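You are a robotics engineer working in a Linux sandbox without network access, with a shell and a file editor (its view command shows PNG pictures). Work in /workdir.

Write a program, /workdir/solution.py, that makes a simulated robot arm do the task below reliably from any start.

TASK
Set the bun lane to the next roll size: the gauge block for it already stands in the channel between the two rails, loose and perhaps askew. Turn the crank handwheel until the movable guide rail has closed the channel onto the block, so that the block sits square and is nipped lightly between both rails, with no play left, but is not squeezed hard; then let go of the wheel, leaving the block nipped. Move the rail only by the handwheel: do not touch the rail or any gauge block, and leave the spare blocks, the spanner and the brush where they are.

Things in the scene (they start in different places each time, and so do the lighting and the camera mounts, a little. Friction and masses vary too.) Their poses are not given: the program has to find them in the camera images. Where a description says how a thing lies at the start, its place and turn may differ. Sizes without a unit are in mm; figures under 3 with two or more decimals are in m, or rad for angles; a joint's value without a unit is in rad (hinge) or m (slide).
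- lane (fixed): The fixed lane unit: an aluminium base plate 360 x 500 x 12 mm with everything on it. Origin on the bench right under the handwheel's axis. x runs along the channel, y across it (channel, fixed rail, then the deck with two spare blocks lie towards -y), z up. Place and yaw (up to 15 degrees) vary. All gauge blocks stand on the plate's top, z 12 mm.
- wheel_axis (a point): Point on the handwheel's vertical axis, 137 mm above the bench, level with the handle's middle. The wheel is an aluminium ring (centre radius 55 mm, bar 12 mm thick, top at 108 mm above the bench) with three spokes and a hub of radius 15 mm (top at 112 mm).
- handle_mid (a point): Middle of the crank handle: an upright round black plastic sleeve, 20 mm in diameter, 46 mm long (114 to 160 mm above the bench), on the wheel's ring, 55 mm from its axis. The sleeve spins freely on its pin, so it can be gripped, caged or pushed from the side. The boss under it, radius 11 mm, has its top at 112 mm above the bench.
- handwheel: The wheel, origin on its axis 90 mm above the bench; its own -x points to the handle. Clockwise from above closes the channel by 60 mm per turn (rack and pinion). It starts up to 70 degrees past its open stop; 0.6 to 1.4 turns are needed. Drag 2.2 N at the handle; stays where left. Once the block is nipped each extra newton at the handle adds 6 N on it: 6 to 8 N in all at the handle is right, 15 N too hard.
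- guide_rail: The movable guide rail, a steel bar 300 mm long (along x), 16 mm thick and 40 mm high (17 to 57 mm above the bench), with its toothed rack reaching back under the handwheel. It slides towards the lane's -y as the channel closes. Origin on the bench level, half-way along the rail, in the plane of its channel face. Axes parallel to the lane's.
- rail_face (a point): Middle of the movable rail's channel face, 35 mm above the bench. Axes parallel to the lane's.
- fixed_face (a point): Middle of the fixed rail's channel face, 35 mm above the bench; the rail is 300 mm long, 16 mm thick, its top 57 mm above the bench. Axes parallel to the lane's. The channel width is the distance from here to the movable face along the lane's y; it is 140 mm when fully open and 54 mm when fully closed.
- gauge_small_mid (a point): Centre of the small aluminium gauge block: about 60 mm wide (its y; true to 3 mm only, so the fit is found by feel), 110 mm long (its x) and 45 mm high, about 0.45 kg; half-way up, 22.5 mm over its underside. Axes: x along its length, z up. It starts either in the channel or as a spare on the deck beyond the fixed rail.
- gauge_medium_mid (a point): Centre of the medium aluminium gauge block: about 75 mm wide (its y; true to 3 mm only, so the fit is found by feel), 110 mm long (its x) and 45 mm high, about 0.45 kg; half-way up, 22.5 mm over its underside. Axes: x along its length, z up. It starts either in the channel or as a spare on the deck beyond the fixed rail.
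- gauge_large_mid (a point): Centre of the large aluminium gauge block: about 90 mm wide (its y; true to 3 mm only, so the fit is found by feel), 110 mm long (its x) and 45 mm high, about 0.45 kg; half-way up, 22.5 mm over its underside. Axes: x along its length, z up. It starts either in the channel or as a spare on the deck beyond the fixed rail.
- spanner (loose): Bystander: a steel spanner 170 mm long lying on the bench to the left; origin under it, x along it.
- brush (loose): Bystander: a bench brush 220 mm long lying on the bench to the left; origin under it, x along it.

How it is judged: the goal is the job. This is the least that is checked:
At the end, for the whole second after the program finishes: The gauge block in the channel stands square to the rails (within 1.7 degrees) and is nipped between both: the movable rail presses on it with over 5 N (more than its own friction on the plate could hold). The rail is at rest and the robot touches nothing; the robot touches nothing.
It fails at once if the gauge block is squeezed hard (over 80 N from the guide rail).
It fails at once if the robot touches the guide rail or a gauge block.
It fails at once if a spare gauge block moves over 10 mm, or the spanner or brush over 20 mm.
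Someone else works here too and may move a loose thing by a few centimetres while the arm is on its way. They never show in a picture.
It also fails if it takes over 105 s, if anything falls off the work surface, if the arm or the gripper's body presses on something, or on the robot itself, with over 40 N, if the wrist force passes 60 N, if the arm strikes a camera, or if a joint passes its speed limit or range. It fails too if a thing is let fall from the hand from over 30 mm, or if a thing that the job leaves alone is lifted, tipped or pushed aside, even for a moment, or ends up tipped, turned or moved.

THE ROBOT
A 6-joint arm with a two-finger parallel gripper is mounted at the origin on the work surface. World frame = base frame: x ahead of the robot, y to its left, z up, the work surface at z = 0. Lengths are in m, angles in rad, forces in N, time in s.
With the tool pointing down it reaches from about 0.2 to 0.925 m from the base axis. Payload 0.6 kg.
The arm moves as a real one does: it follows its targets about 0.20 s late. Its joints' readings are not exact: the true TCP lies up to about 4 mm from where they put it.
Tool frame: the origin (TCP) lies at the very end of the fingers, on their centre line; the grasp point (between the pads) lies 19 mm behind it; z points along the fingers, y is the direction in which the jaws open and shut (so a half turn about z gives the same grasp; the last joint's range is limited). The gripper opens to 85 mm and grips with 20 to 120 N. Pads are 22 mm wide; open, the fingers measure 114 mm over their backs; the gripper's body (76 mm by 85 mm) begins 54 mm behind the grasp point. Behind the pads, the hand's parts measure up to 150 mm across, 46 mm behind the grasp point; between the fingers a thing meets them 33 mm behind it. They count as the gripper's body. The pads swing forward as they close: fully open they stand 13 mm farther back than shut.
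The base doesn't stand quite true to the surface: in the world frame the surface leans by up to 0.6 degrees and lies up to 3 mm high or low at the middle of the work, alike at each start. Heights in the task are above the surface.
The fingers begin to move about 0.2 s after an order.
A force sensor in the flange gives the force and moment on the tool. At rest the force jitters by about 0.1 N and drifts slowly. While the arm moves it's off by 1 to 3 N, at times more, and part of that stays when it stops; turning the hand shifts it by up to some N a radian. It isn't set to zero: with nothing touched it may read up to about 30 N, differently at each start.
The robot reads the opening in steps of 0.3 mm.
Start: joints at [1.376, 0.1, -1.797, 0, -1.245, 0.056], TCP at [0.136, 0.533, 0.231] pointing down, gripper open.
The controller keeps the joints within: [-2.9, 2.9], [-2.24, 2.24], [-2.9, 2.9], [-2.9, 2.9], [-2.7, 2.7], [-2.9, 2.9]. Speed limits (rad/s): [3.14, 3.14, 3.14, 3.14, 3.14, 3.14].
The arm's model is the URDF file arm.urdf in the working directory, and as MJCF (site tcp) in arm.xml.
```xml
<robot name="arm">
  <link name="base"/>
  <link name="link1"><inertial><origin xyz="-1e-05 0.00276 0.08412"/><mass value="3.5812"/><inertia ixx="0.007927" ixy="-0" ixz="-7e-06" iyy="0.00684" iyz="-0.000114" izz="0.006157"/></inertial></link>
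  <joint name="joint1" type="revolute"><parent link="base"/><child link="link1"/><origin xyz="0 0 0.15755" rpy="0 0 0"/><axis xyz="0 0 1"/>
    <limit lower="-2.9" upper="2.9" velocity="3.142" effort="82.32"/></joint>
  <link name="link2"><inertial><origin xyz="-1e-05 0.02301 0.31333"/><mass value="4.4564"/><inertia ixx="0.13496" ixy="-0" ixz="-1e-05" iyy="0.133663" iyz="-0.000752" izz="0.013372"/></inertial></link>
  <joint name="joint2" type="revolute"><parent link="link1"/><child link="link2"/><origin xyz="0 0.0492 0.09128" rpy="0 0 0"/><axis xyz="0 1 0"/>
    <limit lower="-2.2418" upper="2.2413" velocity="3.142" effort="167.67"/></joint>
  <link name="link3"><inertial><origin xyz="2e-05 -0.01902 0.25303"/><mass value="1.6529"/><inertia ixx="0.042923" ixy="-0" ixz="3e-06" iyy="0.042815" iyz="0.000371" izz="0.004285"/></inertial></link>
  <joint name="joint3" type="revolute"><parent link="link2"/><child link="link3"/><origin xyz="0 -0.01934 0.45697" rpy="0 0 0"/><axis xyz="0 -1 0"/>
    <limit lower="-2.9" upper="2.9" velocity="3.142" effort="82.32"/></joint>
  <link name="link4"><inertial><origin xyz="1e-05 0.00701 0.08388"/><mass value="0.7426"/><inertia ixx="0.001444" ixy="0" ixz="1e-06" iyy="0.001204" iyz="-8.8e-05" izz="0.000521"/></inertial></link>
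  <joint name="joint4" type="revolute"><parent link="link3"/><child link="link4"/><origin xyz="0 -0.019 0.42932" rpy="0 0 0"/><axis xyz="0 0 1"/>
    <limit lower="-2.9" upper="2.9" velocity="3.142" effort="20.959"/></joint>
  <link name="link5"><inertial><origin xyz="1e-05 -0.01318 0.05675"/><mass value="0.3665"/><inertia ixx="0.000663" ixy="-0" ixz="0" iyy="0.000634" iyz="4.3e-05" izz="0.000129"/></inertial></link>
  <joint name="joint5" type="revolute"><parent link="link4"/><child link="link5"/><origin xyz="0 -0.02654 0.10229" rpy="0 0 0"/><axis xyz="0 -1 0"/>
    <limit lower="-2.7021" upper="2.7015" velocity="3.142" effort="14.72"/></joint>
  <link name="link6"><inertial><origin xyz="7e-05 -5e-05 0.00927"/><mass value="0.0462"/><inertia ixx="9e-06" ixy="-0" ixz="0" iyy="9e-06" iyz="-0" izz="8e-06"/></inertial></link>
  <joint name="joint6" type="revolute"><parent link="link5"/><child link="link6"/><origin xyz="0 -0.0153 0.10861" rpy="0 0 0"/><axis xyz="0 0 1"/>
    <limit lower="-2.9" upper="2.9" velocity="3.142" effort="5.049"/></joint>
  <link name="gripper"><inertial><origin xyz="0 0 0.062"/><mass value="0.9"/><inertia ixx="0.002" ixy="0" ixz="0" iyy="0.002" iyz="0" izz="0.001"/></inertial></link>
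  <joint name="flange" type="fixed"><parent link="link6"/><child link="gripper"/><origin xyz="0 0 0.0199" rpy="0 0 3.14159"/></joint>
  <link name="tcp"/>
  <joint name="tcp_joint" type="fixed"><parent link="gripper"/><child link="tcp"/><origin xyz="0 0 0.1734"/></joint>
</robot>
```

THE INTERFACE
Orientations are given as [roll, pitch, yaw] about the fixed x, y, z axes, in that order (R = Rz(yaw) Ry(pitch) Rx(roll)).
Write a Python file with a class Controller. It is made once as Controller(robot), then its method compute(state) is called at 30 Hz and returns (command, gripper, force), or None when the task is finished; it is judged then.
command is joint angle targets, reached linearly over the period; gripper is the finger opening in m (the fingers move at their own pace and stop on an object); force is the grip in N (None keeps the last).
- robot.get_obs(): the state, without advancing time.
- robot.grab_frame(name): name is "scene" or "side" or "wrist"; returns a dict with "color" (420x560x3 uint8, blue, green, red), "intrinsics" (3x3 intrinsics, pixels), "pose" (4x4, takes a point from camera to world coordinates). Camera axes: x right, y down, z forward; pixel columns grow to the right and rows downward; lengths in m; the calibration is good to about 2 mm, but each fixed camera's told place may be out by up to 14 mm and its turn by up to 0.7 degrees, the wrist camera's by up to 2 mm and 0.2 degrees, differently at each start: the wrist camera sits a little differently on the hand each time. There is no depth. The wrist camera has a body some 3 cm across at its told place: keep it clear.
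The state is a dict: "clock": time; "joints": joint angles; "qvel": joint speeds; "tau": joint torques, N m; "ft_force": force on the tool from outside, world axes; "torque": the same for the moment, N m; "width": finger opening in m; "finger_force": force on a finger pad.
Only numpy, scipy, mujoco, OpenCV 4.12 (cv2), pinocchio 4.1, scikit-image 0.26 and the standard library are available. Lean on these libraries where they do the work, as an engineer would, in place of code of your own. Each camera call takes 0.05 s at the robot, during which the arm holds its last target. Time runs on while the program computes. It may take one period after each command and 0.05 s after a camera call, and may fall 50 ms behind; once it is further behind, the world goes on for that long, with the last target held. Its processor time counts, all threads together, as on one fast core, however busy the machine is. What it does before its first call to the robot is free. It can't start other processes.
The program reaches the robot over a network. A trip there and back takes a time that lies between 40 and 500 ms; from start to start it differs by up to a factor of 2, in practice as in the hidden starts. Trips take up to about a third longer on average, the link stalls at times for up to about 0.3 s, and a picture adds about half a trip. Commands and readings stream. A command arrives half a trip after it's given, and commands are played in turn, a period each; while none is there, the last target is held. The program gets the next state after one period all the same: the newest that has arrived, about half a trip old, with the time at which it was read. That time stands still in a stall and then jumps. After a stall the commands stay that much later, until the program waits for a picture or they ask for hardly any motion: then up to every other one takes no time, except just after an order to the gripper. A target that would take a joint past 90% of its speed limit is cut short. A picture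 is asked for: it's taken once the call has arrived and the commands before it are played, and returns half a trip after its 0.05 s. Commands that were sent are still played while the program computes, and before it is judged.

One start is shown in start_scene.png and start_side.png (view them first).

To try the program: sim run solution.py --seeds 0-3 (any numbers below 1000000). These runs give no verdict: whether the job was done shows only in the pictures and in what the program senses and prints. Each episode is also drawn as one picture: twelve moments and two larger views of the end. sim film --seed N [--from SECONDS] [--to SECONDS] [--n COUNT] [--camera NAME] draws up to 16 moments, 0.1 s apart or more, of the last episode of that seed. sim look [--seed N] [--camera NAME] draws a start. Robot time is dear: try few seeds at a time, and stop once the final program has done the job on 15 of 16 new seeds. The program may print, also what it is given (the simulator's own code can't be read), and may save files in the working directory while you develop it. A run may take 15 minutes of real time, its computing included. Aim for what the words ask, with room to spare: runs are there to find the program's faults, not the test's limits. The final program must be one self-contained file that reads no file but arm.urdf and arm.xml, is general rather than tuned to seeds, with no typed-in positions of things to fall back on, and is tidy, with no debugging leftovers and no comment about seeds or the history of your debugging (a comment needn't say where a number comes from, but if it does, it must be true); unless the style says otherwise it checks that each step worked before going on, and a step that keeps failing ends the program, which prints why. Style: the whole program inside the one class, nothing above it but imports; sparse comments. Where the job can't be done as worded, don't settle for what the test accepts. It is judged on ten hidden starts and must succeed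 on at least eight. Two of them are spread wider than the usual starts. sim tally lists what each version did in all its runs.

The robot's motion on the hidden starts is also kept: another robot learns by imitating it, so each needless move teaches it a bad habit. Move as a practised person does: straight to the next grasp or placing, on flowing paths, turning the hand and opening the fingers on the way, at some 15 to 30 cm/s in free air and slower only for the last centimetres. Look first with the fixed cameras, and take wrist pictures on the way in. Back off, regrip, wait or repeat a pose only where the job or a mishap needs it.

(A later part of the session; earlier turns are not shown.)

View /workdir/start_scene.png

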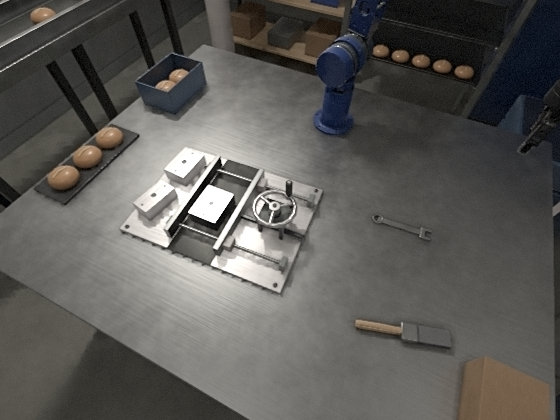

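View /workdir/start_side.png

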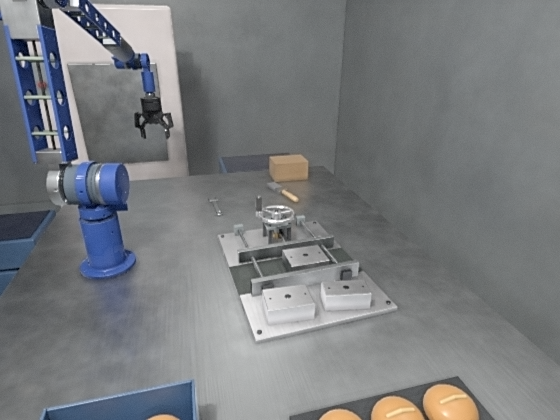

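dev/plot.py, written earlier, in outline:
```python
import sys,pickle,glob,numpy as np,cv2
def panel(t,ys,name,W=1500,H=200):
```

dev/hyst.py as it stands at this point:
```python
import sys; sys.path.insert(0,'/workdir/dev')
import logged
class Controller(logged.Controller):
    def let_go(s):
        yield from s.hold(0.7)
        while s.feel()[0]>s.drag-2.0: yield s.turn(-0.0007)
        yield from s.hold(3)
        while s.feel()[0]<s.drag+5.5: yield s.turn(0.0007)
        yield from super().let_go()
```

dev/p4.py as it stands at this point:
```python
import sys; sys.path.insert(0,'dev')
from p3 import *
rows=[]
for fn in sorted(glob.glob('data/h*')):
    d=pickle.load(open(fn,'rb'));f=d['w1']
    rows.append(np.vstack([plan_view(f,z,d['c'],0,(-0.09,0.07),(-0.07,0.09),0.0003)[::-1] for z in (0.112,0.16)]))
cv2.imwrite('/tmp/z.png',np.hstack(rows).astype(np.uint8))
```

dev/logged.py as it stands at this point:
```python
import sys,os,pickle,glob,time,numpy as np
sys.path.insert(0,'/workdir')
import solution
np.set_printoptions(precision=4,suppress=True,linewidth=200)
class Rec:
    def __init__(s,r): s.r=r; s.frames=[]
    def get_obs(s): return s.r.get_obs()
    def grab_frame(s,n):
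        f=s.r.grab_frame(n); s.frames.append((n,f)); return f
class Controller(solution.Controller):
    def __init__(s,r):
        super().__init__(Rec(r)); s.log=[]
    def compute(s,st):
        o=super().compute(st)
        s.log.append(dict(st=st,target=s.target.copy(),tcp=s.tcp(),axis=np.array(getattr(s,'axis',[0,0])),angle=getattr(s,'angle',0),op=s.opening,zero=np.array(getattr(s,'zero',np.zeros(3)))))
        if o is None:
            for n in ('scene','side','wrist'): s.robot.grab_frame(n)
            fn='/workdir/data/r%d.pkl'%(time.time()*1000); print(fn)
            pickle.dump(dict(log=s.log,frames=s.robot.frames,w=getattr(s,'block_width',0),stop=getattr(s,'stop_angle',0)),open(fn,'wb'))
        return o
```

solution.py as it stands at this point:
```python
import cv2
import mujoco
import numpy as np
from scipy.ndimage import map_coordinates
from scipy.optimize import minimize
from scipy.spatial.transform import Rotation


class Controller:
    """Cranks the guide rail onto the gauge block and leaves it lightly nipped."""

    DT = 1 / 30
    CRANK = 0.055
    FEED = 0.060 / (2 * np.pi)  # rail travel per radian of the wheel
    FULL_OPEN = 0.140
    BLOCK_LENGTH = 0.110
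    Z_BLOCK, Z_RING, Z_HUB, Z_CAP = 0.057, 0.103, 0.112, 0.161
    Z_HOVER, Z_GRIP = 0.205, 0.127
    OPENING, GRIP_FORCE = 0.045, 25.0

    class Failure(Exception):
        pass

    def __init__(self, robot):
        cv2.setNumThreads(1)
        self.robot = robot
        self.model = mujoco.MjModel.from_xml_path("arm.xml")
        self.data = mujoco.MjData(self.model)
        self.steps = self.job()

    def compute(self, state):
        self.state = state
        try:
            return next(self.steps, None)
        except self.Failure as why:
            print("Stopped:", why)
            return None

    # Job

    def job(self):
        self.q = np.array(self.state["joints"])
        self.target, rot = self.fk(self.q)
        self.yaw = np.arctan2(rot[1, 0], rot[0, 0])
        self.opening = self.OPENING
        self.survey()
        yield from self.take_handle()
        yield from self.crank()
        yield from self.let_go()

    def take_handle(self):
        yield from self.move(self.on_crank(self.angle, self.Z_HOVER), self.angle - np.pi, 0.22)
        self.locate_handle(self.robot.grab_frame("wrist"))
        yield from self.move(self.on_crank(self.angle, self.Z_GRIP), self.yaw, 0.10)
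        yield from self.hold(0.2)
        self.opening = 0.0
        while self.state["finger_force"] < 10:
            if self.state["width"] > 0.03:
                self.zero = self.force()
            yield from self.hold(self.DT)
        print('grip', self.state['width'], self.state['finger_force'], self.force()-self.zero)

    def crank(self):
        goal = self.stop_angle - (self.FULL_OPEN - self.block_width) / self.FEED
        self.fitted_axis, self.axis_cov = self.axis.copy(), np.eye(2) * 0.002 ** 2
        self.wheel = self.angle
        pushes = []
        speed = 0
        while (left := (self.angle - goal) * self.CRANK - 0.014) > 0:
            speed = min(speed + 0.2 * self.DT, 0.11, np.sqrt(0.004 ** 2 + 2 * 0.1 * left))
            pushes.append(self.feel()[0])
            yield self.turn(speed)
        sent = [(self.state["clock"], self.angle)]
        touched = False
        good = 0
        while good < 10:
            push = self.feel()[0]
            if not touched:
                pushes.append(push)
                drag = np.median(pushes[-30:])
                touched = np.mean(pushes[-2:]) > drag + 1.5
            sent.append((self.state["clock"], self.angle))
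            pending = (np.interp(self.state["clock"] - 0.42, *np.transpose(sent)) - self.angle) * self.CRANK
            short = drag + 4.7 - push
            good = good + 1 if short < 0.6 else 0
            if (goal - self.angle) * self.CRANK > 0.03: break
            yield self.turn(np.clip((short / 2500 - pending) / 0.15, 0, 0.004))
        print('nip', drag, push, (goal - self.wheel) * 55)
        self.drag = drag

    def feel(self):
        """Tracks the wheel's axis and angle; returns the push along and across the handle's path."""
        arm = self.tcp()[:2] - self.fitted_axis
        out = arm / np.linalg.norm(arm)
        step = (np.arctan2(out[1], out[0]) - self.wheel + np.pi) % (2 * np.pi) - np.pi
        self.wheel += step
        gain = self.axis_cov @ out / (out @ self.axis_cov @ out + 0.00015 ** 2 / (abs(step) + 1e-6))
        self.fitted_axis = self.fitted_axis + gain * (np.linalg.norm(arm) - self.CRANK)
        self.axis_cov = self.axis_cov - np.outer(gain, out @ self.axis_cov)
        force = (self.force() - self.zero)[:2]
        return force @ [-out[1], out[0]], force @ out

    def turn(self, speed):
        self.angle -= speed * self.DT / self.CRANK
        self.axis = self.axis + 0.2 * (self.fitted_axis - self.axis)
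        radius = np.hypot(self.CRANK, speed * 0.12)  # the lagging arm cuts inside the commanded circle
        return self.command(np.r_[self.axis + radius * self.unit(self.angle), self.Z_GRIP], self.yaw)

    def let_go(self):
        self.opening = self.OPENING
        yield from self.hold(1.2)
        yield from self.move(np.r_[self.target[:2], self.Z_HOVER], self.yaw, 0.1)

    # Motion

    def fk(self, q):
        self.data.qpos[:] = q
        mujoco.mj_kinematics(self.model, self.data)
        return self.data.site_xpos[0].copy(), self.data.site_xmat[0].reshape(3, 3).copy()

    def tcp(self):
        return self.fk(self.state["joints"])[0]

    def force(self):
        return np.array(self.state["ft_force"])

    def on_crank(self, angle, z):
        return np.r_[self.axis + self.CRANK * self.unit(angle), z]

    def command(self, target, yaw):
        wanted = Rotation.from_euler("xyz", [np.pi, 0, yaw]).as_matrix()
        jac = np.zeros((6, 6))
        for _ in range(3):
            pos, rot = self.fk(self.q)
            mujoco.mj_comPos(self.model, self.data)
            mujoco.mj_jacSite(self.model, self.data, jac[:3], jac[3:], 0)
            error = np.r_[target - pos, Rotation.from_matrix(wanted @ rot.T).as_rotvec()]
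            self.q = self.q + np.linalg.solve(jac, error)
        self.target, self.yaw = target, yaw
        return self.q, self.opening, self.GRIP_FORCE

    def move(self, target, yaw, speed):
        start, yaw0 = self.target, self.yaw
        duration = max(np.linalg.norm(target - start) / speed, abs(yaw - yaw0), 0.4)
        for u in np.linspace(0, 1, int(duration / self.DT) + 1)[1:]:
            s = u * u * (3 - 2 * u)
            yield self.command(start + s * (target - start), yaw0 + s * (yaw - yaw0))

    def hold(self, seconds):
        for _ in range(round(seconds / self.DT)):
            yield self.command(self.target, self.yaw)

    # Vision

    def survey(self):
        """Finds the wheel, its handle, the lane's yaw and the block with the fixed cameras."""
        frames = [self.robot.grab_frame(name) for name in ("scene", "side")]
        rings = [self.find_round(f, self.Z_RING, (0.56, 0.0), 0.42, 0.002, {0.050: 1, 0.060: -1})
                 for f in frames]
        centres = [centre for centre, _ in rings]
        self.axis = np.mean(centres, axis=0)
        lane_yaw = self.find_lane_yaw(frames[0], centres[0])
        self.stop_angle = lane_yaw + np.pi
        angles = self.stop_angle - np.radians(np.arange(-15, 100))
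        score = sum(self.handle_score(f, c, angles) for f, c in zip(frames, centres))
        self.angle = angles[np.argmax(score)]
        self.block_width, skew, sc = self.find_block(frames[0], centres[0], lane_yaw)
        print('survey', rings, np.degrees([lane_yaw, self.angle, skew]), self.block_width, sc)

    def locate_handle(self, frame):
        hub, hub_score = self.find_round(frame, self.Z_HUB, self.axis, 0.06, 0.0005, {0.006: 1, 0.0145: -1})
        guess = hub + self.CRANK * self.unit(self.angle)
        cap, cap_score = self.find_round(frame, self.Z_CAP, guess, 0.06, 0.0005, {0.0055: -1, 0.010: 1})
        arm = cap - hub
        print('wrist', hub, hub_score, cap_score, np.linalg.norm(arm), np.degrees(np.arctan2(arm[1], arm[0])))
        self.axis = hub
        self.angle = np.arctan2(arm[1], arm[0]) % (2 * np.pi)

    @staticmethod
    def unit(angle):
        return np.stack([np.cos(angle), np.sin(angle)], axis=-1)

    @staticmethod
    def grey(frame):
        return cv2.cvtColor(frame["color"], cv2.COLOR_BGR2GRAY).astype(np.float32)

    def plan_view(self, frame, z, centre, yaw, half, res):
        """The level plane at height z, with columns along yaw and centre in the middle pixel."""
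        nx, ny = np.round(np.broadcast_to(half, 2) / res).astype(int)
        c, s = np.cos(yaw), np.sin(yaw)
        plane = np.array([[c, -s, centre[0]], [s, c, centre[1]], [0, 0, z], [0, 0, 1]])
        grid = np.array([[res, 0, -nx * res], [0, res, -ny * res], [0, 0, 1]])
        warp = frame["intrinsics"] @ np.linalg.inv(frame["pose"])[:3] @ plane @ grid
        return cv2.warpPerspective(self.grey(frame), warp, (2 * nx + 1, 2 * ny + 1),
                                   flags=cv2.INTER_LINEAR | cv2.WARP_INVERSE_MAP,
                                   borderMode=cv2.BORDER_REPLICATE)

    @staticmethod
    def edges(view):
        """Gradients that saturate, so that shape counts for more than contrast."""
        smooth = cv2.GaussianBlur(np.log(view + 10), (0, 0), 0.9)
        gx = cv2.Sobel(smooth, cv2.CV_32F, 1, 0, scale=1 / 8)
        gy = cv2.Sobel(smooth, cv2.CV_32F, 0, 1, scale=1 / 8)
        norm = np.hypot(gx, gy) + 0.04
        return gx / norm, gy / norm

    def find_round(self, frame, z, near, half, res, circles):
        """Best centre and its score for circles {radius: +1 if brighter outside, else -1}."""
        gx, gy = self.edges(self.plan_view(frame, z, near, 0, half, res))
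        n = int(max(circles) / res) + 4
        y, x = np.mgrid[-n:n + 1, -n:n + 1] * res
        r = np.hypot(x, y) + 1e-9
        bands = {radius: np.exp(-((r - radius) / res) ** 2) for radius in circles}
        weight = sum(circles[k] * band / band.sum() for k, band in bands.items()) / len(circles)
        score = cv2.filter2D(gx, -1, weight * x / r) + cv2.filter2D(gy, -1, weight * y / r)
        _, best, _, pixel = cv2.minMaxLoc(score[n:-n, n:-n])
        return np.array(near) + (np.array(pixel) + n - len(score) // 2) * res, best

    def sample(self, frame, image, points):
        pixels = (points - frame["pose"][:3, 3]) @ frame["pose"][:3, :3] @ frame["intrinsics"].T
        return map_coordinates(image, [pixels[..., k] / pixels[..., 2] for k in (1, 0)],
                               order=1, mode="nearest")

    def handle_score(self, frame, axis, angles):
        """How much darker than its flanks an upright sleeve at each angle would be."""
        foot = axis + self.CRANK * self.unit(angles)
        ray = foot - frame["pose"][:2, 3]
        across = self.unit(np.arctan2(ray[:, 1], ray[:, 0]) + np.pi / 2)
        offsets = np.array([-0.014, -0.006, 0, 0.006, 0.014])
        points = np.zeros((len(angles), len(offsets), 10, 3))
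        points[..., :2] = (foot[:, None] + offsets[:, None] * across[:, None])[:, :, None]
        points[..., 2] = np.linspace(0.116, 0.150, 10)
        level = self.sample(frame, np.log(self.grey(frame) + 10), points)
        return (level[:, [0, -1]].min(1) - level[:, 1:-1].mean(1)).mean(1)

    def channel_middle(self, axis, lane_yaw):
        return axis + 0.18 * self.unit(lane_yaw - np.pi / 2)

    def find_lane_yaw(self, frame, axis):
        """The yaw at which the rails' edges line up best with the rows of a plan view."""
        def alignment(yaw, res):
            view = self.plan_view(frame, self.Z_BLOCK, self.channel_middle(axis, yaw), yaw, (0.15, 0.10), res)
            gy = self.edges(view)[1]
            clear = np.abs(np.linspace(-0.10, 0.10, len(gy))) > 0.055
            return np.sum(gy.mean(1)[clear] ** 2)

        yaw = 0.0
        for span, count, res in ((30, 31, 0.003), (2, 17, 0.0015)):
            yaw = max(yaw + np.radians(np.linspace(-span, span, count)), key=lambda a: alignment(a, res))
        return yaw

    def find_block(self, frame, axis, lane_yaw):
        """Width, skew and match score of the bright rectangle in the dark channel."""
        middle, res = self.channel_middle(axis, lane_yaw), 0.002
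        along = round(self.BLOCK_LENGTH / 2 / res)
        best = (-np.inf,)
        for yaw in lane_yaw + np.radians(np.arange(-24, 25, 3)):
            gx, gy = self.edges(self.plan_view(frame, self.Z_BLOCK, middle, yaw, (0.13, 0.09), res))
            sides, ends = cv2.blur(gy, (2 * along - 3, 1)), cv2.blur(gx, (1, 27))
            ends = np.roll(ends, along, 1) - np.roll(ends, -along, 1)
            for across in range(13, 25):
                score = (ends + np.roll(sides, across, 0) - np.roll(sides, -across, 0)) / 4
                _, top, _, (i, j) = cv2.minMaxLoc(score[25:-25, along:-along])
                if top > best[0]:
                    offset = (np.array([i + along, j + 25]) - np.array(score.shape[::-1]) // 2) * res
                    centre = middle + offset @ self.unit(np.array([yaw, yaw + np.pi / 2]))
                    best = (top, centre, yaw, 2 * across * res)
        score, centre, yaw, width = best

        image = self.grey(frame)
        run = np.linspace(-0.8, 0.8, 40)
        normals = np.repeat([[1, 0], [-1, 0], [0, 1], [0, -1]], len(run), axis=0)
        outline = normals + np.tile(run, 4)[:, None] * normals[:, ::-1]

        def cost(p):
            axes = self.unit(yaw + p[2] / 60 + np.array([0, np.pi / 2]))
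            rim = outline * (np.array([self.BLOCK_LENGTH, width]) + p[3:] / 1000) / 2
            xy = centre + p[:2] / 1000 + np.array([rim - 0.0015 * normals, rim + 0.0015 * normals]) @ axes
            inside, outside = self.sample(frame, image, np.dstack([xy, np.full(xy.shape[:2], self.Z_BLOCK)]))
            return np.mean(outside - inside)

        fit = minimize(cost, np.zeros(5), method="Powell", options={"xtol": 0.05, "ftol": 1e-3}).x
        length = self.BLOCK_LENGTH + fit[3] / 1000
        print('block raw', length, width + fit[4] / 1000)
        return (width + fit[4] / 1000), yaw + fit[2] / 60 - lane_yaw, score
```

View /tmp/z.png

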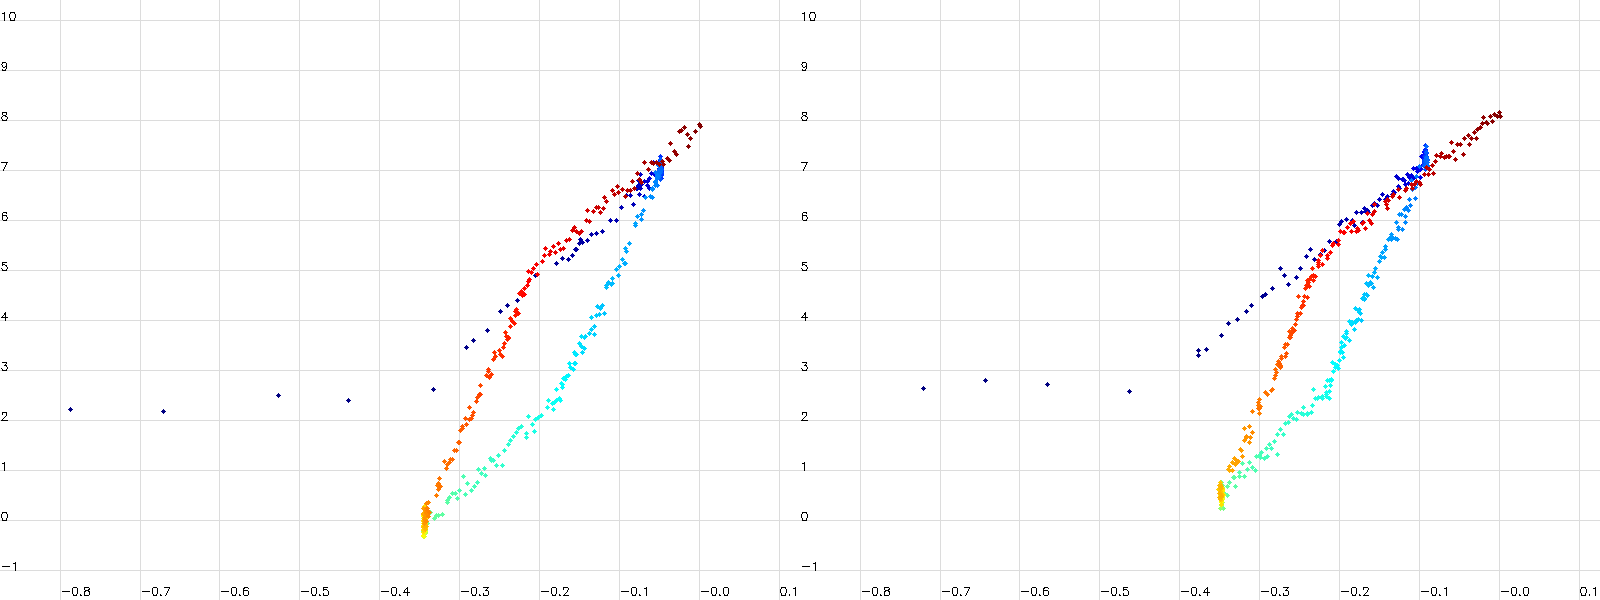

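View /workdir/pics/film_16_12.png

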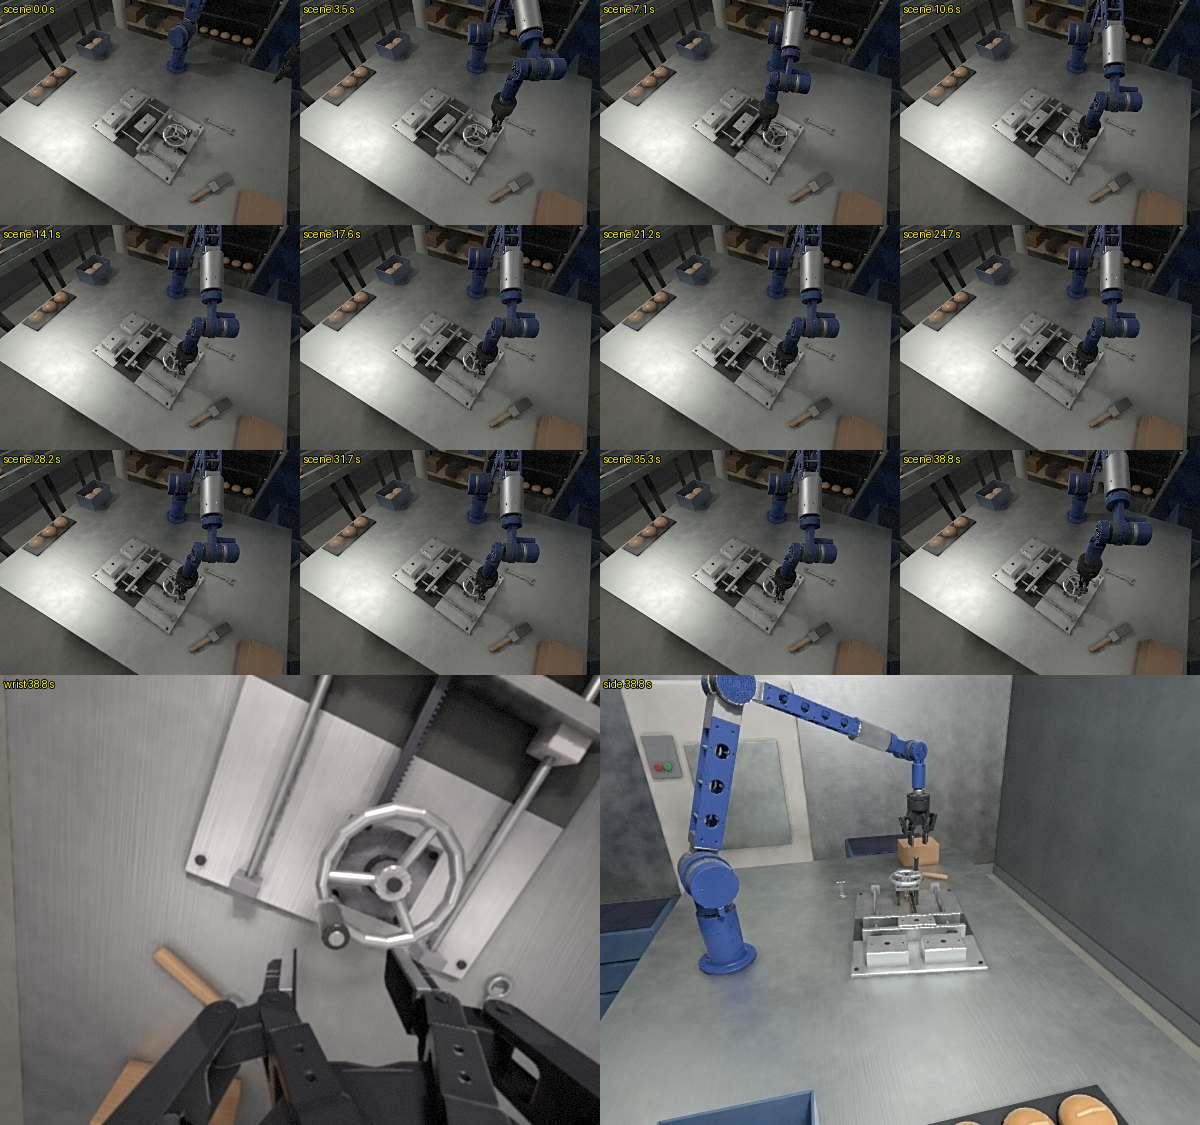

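```bash
cd /workdir; cat > dev/probe.py <<'E'
import sys; sys.path.insert(0,'/workdir/dev')
import logged, numpy as np
class Controller(logged.Controller):
    def let_go(s):
        s.angle=s.wheel; s.opening=0.030
        yield from s.hold(1.0)
        yaw=s.yaw+((s.wheel-s.yaw+np.pi/2)%np.pi-np.pi/2)
        yield from s.move(s.on_crank(s.wheel,s.Z_GRIP),yaw,0.01)
        yield from s.hold(1.0)
        s.zero=s.force(); s.mark=len(s.log); print('mark',s.mark)
        while (f:=s.feel()[0])<7.5: yield s.turn(0.0015)
        s.opening=0.045
        yield from s.hold(1.0)
        yield from s.move(np.r_[s.target[:2], s.Z_HOVER], s.yaw, 0.1)
E
cat > dev/hy2.py <<'E'
import sys; sys.path.insert(0,'dev')
from plot import *
ims=[]
for fn in sorted(glob.glob('data/r*'))[-int(sys.argv[1]):]:
    o=load(fn);k=np.where(o['op']==0.03)[0];x=-o['th']*55; x-=x[k[-1]]; k=k[x[k]>-0.8];k=k[k>k[-1]-250]
    im=np.full((600,800,3),255,np.uint8)
    X=lambda v:int(700+v*800);Y=lambda v:int(520-v*50)
    for v in np.arange(-.8,.11,.1): cv2.line(im,(X(v),0),(X(v),600),(220,220,220));cv2.putText(im,'%.1f'%v,(X(v),595),0,.4,(0,0,0))
    for v in range(-1,11): cv2.line(im,(0,Y(v)),(800,Y(v)),(220,220,220));cv2.putText(im,'%d'%v,(0,Y(v)),0,.4,(0,0,0))
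    cm=cv2.applyColorMap(np.linspace(0,255,len(k)).astype(np.uint8)[None],cv2.COLORMAP_JET)[0]
    for i,c in zip(k,cm): cv2.circle(im,(X(x[i]),Y(o['Ft'][i])),2,c.tolist(),-1)
    ims.append(im)
cv2.imwrite('/tmp/z.png',np.hstack(ims))
E
sim run dev/probe.py --seeds 13-14; python3 dev/hy2.py 2
```

View /tmp/z.png

```text
seed 13: ran (30.12 s, 0.05 s of it while the program computed)
  peaks (forces smoothed over 0.04 s; joint_speed as a share of its limit): {'wrist_N': 14.38, 'joint_speed': 0.43}
  printed:
    block raw 0.10852507128342681 0.05866610211308559
    survey [(array([0.6  , 0.142]), 0.4832395017147064), (array([0.606, 0.148]), 0.4831332564353943)] [ -7.25   115.75    -3.6426] 0.05866610211308559 0.8940352201461792
    wrist [0.6065 0.1425] 0.6957719326019287 0.6351666450500488 0.05501364512830871 118.0792328089183
    grip 0.019136 29.150781333446503 [-1.1611 -0.0739  5.259 ]
    nip 2.4717987897182794 6.883654125104342 3.615694884995029
    mark 607
    /workdir/data/r1799218724078.pkl
seed 14: ran (20.95 s)
  peaks (forces smoothed over 0.04 s; joint_speed as a share of its limit): {'wrist_N': 10.81, 'joint_speed': 0.44}
  printed:
    block raw 0.10881755435093893 0.08663311310886926
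    survey [(array([0.552, 0.122]), 0.42084574699401855), (array([0.548, 0.102]), 0.2914140224456787)] [ 10.5    124.5      0.0373] 0.08663311310886926 0.8509122729301453
    wrist [0.553 0.119] 0.6121636033058167 0.5637012720108032 0.05458867153197435 124.79724878379434
    grip 0.019136 29.150270819664 [-1.2882 -0.0257  4.1433]
    nip 2.407786982887693 6.86676425366933 -7.523290037988253
    mark 390
    /workdir/data/r1799218716601.pkl
seed 13 drawn, picture: /workdir/pics/film_18_13.png
seed 14 drawn, picture: /workdir/pics/film_18_14.png
2 run
```

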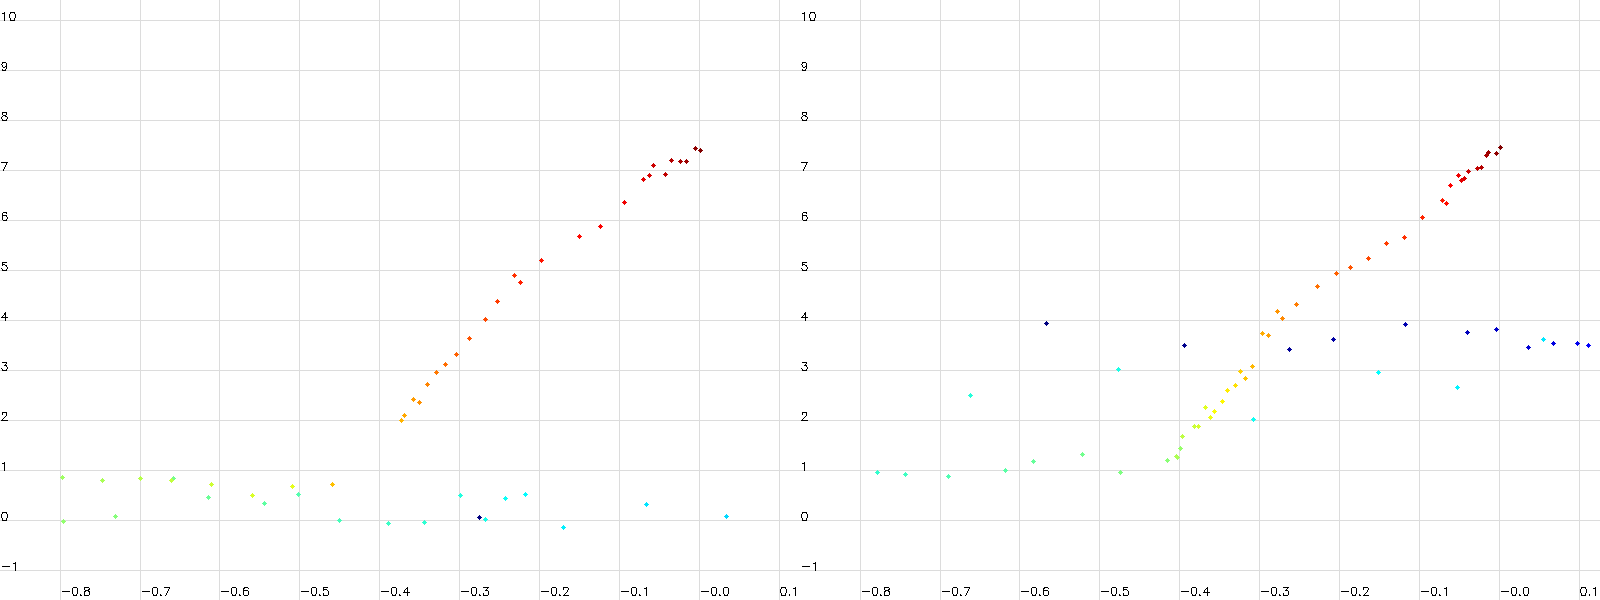

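```bash
cd /workdir; python3 - <<'E'
s=open('solution.py').read()
vis=s[s.index("    @staticmethod\n    def unit"):]
head='''import cv2
import mujoco
import numpy as np
from scipy.ndimage import map_coordinates
from scipy.optimize import minimize
from scipy.spatial.transform import Rotation


class Controller:
    """Cranks the guide rail onto the gauge block and leaves the block lightly nipped.

    Wheel angles are world headings from the axis to the handle; closing lowers them.
    """

    DT = 1 / 30
    TRIES = 3

    CRANK = 0.055
    FEED = 0.060 / (2 * np.pi)  # rail travel per radian of the wheel
    FULL_OPEN = 0.140
    BLOCK_LENGTH = 0.110
    Z_BLOCK, Z_RING, Z_HUB, Z_CAP = 0.057, 0.103, 0.112, 0.161

    Z_HOVER, Z_GRIP = 0.205, 0.127
    WIDE, CLEAR, GRIP_FORCE = 0.085, 0.045, 25.0
    CRANK_SPEED, FEEL_SPEED = 0.11, 0.004
    FEEL_ZONE = 0.014  # handle travel before the expected nip that is done by feel
    FIT_TOLERANCE = 0.003  # between the channel's width at the nip and the block's as seen
    NIP_FORCE = 4.7  # at the handle, on top of the drag
    ARM_STIFFNESS, ARM_LAG, LOOP_DELAY = 2500.0, 0.12, 0.42

    class Failure(Exception):
        pass

    def __init__(self, robot):
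        cv2.setNumThreads(1)
        self.robot = robot
        self.model = mujoco.MjModel.from_xml_path("arm.xml")
        self.data = mujoco.MjData(self.model)
        self.steps = self.job()

    def compute(self, state):
        self.state = state
        return next(self.steps, None)

    # Job

    def job(self):
        self.q = np.array(self.state["joints"])
        self.target, rot = self.fk(self.q)
        self.yaw = np.arctan2(rot[1, 0], rot[0, 0])
        self.opening = self.WIDE
        try:
            self.survey()
            yield from self.take_handle()
            yield from self.close_channel()
            yield from self.let_go()
            print("Done: the block is nipped and the wheel is let go.")
        except self.Failure as why:
            print("Stopped:", why)
            if self.target[2] < self.Z_HOVER:
                yield from self.withdraw()

    def take_handle(self):
        # At the nip the jaws lie along the handle's path, so that one pad alone does the pushing.
        yaw = (self.nip_angle + 1.3) % np.pi - 1.3
        for attempt in range(self.TRIES):
            self.opening = self.WIDE
            yield from self.move(self.on_crank(self.Z_HOVER + 0.025 * attempt), yaw, 0.21)
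            if not self.locate_handle(self.robot.grab_frame("wrist")):
                why = "the wrist camera cannot find the hub and the handle"
            elif not (yield from self.grip()):
                why = "the fingers do not close on the handle"
                yield from self.withdraw()
            else:
                return
        raise self.Failure(why)

    def grip(self):
        self.opening = self.CLEAR
        free = self.force()
        for command in self.move(self.on_crank(self.Z_GRIP), self.yaw, 0.10):
            if np.linalg.norm(self.force() - free) > 12:
                return False
            yield command
        self.opening = 0.0
        self.zero = self.force()
        for command in self.hold(2.5):
            if self.state["width"] > 0.035:
                self.zero = self.force()
            if self.holding():
                self.wheel = self.angle
                self.fitted_axis, self.axis_cov = self.axis, np.eye(2) * 0.002 ** 2
                return True
            yield command
        return False

    def holding(self):
        return 0.016 < self.state["width"] < 0.023 and self.state["finger_force"] > 10

    def close_channel(self):
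        self.pushes = []
        yield from self.crank(self.nip_angle + self.FEEL_ZONE / self.CRANK)
        for attempt in range(self.TRIES):
            if attempt:
                yield from self.back_off(0.010)
            yield from self.nip()
            excess = (self.wheel - self.nip_angle) * self.FEED
            if excess < self.FIT_TOLERANCE:
                return
        raise self.Failure(f"the rail stops {excess * 1000:.1f} mm short; the block may be jammed askew")

    def crank(self, end):
        speed = 0.0
        while self.angle > end:
            self.pushes.append(self.feel())
            if self.pushes[-1] > 10:
                self.angle = self.wheel
                yield from self.back_off(0.002)
                return
            braking = np.sqrt(self.FEEL_SPEED ** 2 + 0.2 * (self.angle - end) * self.CRANK)
            speed = min(speed + 0.2 * self.DT, self.CRANK_SPEED, braking)
            yield self.turn(speed)

    def nip(self):
        """Creeps on until the push stays NIP_FORCE above the drag, allowing for motion under way."""
        sent, touched, steady = [], False, 0
        while steady < 8:
            push, now = self.feel(), self.state["clock"]
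            if not touched:
                self.pushes.append(push)
                drag = np.clip(np.median(self.pushes[-45:]), -1.0, 5.5)
                touched = np.mean(self.pushes[-2:]) > drag + 1.5
            if (self.nip_angle - self.wheel) * self.FEED > 2 * self.FIT_TOLERANCE:
                raise self.Failure("the rail meets no block where one was seen")
            if (self.wheel - self.angle) * self.CRANK > 0.02:
                raise self.Failure("the wheel does not follow the hand's target")
            sent.append((now, self.angle))
            under_way = (np.interp(now - self.LOOP_DELAY, *np.transpose(sent)) - self.angle) * self.CRANK
            short = drag + self.NIP_FORCE - push
            steady = steady + 1 if short < 0.6 else 0
            yield self.turn(np.clip((short / self.ARM_STIFFNESS - under_way) / 0.15, 0, self.FEEL_SPEED))

    def back_off(self, distance):
        end = self.wheel + distance / self.CRANK
        while self.angle < end:
            self.feel()
            yield self.turn(-0.02)
        yield from self.hold(0.6)

    def let_go(self):
        """Lets the push fade slowly: freed at once, the wheel would spring back and lose the nip."""
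        ease = (self.wheel - self.angle) * self.CRANK / 2
        width = self.state["width"] - 0.001
        for u in np.linspace(0, 1, round(1 / self.DT)):
            self.opening = width + 0.011 * u
            yield self.turn(-ease)
        yield from self.withdraw()
        if self.state["width"] < self.CLEAR - 0.005 or self.tcp()[2] < self.Z_CAP + 0.01:
            raise self.Failure("the hand has not come clear of the handle")

    def withdraw(self):
        self.opening = self.CLEAR
        for command in self.hold(1.5):
            if self.state["width"] > 0.024:
                break
            yield command
        yield from self.move(np.r_[self.target[:2], self.Z_HOVER], self.yaw, 0.12)
        for command in self.hold(1.5):
            if self.tcp()[2] > self.Z_CAP + 0.02:
                break
            yield command

    # Cranking

    def feel(self):
        """Updates the wheel's axis and angle from the hand's path; returns the push along that path."""
        force = self.force() - self.zero
        if not self.holding():
            raise self.Failure("the handle has slipped out of the fingers")
        if np.linalg.norm(force) > 35:
            raise self.Failure("the wheel binds")
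        arm = self.tcp()[:2] - self.fitted_axis
        out = arm / np.linalg.norm(arm)
        step = self.wrap(np.arctan2(out[1], out[0]) - self.wheel)
        self.wheel += step
        # Recursive circle fit, each reading weighted by the angle turned since the last.
        gain = self.axis_cov @ out / (out @ self.axis_cov @ out + 0.00015 ** 2 / (abs(step) + 1e-6))
        self.fitted_axis = self.fitted_axis + gain * (np.linalg.norm(arm) - self.CRANK)
        self.axis_cov = self.axis_cov - np.outer(gain, out @ self.axis_cov)
        return force[:2] @ [-out[1], out[0]]

    def turn(self, speed):
        self.angle -= speed * self.DT / self.CRANK
        self.axis = self.axis + 0.2 * (self.fitted_axis - self.axis)
        radius = np.hypot(self.CRANK, speed * self.ARM_LAG)  # a lagging arm cuts inside its circle
        return self.command(self.on_crank(self.Z_GRIP, radius), self.yaw)

    def on_crank(self, z, radius=CRANK):
        return np.r_[self.axis + radius * self.unit(self.angle), z]

'''
mot=s[s.index("    # Motion"):s.index("    # Vision")]
mot=mot[:mot.index("    def on_crank")]+mot[mot.index("    def command"):]
v0='''    # Vision

    def survey(self):
        """Finds the wheel, its handle and the block with the fixed cameras."""
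        ring = {0.050: 1, 0.060: -1}
        for _ in range(self.TRIES):
            frames = [self.robot.grab_frame(name) for name in ("scene", "side")]
            in_reach = [self.find_round(f, self.Z_RING, (0.55, 0.0), 0.45, 0.002, ring) for f in frames]
            near, ring_score = max(in_reach, key=lambda found: found[1])
            centres = [self.find_round(f, self.Z_RING, near, 0.12, 0.002, ring)[0] for f in frames]
            lane_yaw = self.find_lane_yaw(frames[0], centres[0])
            self.block_width, block_score = self.find_block(frames[0], centres[0], lane_yaw)
            if ring_score > 0.25 and block_score > 0.5:
                break
        else:
            raise self.Failure("the fixed cameras cannot find the wheel and a block in the channel")
        self.axis = np.mean(centres, axis=0)
        self.stop_angle = lane_yaw + np.pi
        self.nip_angle = self.stop_angle - (self.FULL_OPEN - self.block_width) / self.FEED
        angles = self.stop_angle - np.radians(np.arange(-15, 105))
        score = sum(self.handle_score(f, centre, angles) for f, centre in zip(frames, centres))
        self.angle = angles[np.argmax(score)]

    def locate_handle(self, frame):
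        """Refines the axis and the angle from the hub's dark nut and the handle's bright cap."""
        hub, hub_score = self.find_round(frame, self.Z_HUB, self.axis, 0.06, 0.0005, {0.006: 1, 0.0145: -1})
        near = hub + self.CRANK * self.unit(self.angle)
        cap, cap_score = self.find_round(frame, self.Z_CAP, near, 0.06, 0.0005, {0.0055: -1, 0.010: 1})
        arm = cap - hub
        if min(hub_score, cap_score) < 0.35 or abs(np.linalg.norm(arm) - self.CRANK) > 0.006:
            return False
        self.angle += self.wrap(np.arctan2(arm[1], arm[0]) - self.angle)
        self.axis = cap - self.CRANK * self.unit(self.angle)
        return True

    @staticmethod
    def wrap(angle):
        return (angle + np.pi) % (2 * np.pi) - np.pi

'''
vis=vis.replace('''        length = self.BLOCK_LENGTH + fit[3] / 1000
        print('block raw', length, width + fit[4] / 1000)
        return (width + fit[4] / 1000), yaw + fit[2] / 60 - lane_yaw, score''','''        return width + fit[4] / 1000, score''').replace("Width, skew and match","Width and match")
open('solution.py','w').write(head+mot+v0+vis)
E
python3 - <<'E'
s=open('/workdir/dev/logged.py').read()
s=s.replace("    def compute(s,st):","""    def find_round(s,*a):
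        o=super().find_round(*a); s.sc=getattr(s,'sc',[])+[round(o[1],2)]; return o
    def nip(s):
        yield from super().nip()
        s.nipw=s.wheel
        print('scores',s.sc,'w %.1f'%(s.block_width*1e3),'past %.1f mm'%((s.nip_angle-s.wheel)*55),'drag %.1f push %.1f'%(np.median(s.pushes[-45:]),s.feel()),'lead %.1f'%((s.wheel-s.angle)*55),'yaw %.0f'%np.degrees(s.yaw))
    def compute(s,st):""").replace("stop=getattr","nipw=getattr(s,'nipw',0),stop=getattr")
open('/workdir/dev/logged.py','w').write(s)
E
cat > dev/probe.py <<'E'
import sys; sys.path.insert(0,'/workdir/dev')
import logged, numpy as np
class Controller(logged.Controller):
    def holding(s): return s.opening==0.03 or super().holding()
    def withdraw(s):
        s.opening=0.030
        yield from s.hold(2.0)
        s.zero=s.force(); s.axis_cov*=0
        while (f:=s.feel())<8: yield s.turn(0.001)
        yield from super().withdraw()
E
sim run dev/probe.py --seeds 13-14; python3 dev/hy2.py 2; cp /tmp/z.png /tmp/z2.png; python3 dev/plot.py 2 a
```

View /tmp/z2.png

View /tmp/z.png

```text
seed 13: ran (28.73 s)
  peaks (forces smoothed over 0.04 s; joint_speed as a share of its limit): {'wrist_N': 11.99, 'joint_speed': 0.2}
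  printed:
    scores [0.48, 0.48, 0.48, 0.48, 0.65, 0.56] w 58.7 past 3.5 mm drag 2.5 push 6.8 lead 3.5 yaw 45
    Done: the block is nipped and the wheel is let go.
    /workdir/data/r1799218911822.pkl
seed 14: ran (22.17 s, 0.08 s of it while the program computed)
  peaks (forces smoothed over 0.04 s; joint_speed as a share of its limit): {'wrist_N': 15.79, 'joint_speed': 0.21}
  printed:
    scores [0.42, 0.29, 0.42, 0.29, 0.64, 0.47] w 86.6 past -7.5 mm drag 2.3 push 6.9 lead 2.4 yaw 50
    Done: the block is nipped and the wheel is let go.
    /workdir/data/r1799218907633.pkl
seed 13 drawn, picture: /workdir/pics/film_20_13.png
seed 14 drawn, picture: /workdir/pics/film_20_14.png
2 run
data/r1799218907633.pkl centre fit [0.55358737 0.1169541 ] first [0.55392592 0.11661075] last [0.55367699 0.11694864]
data/r1799218911822.pkl centre fit [0.6075078  0.14194858] first [0.6087874  0.14140261] last [0.60756018 0.14201672]
```

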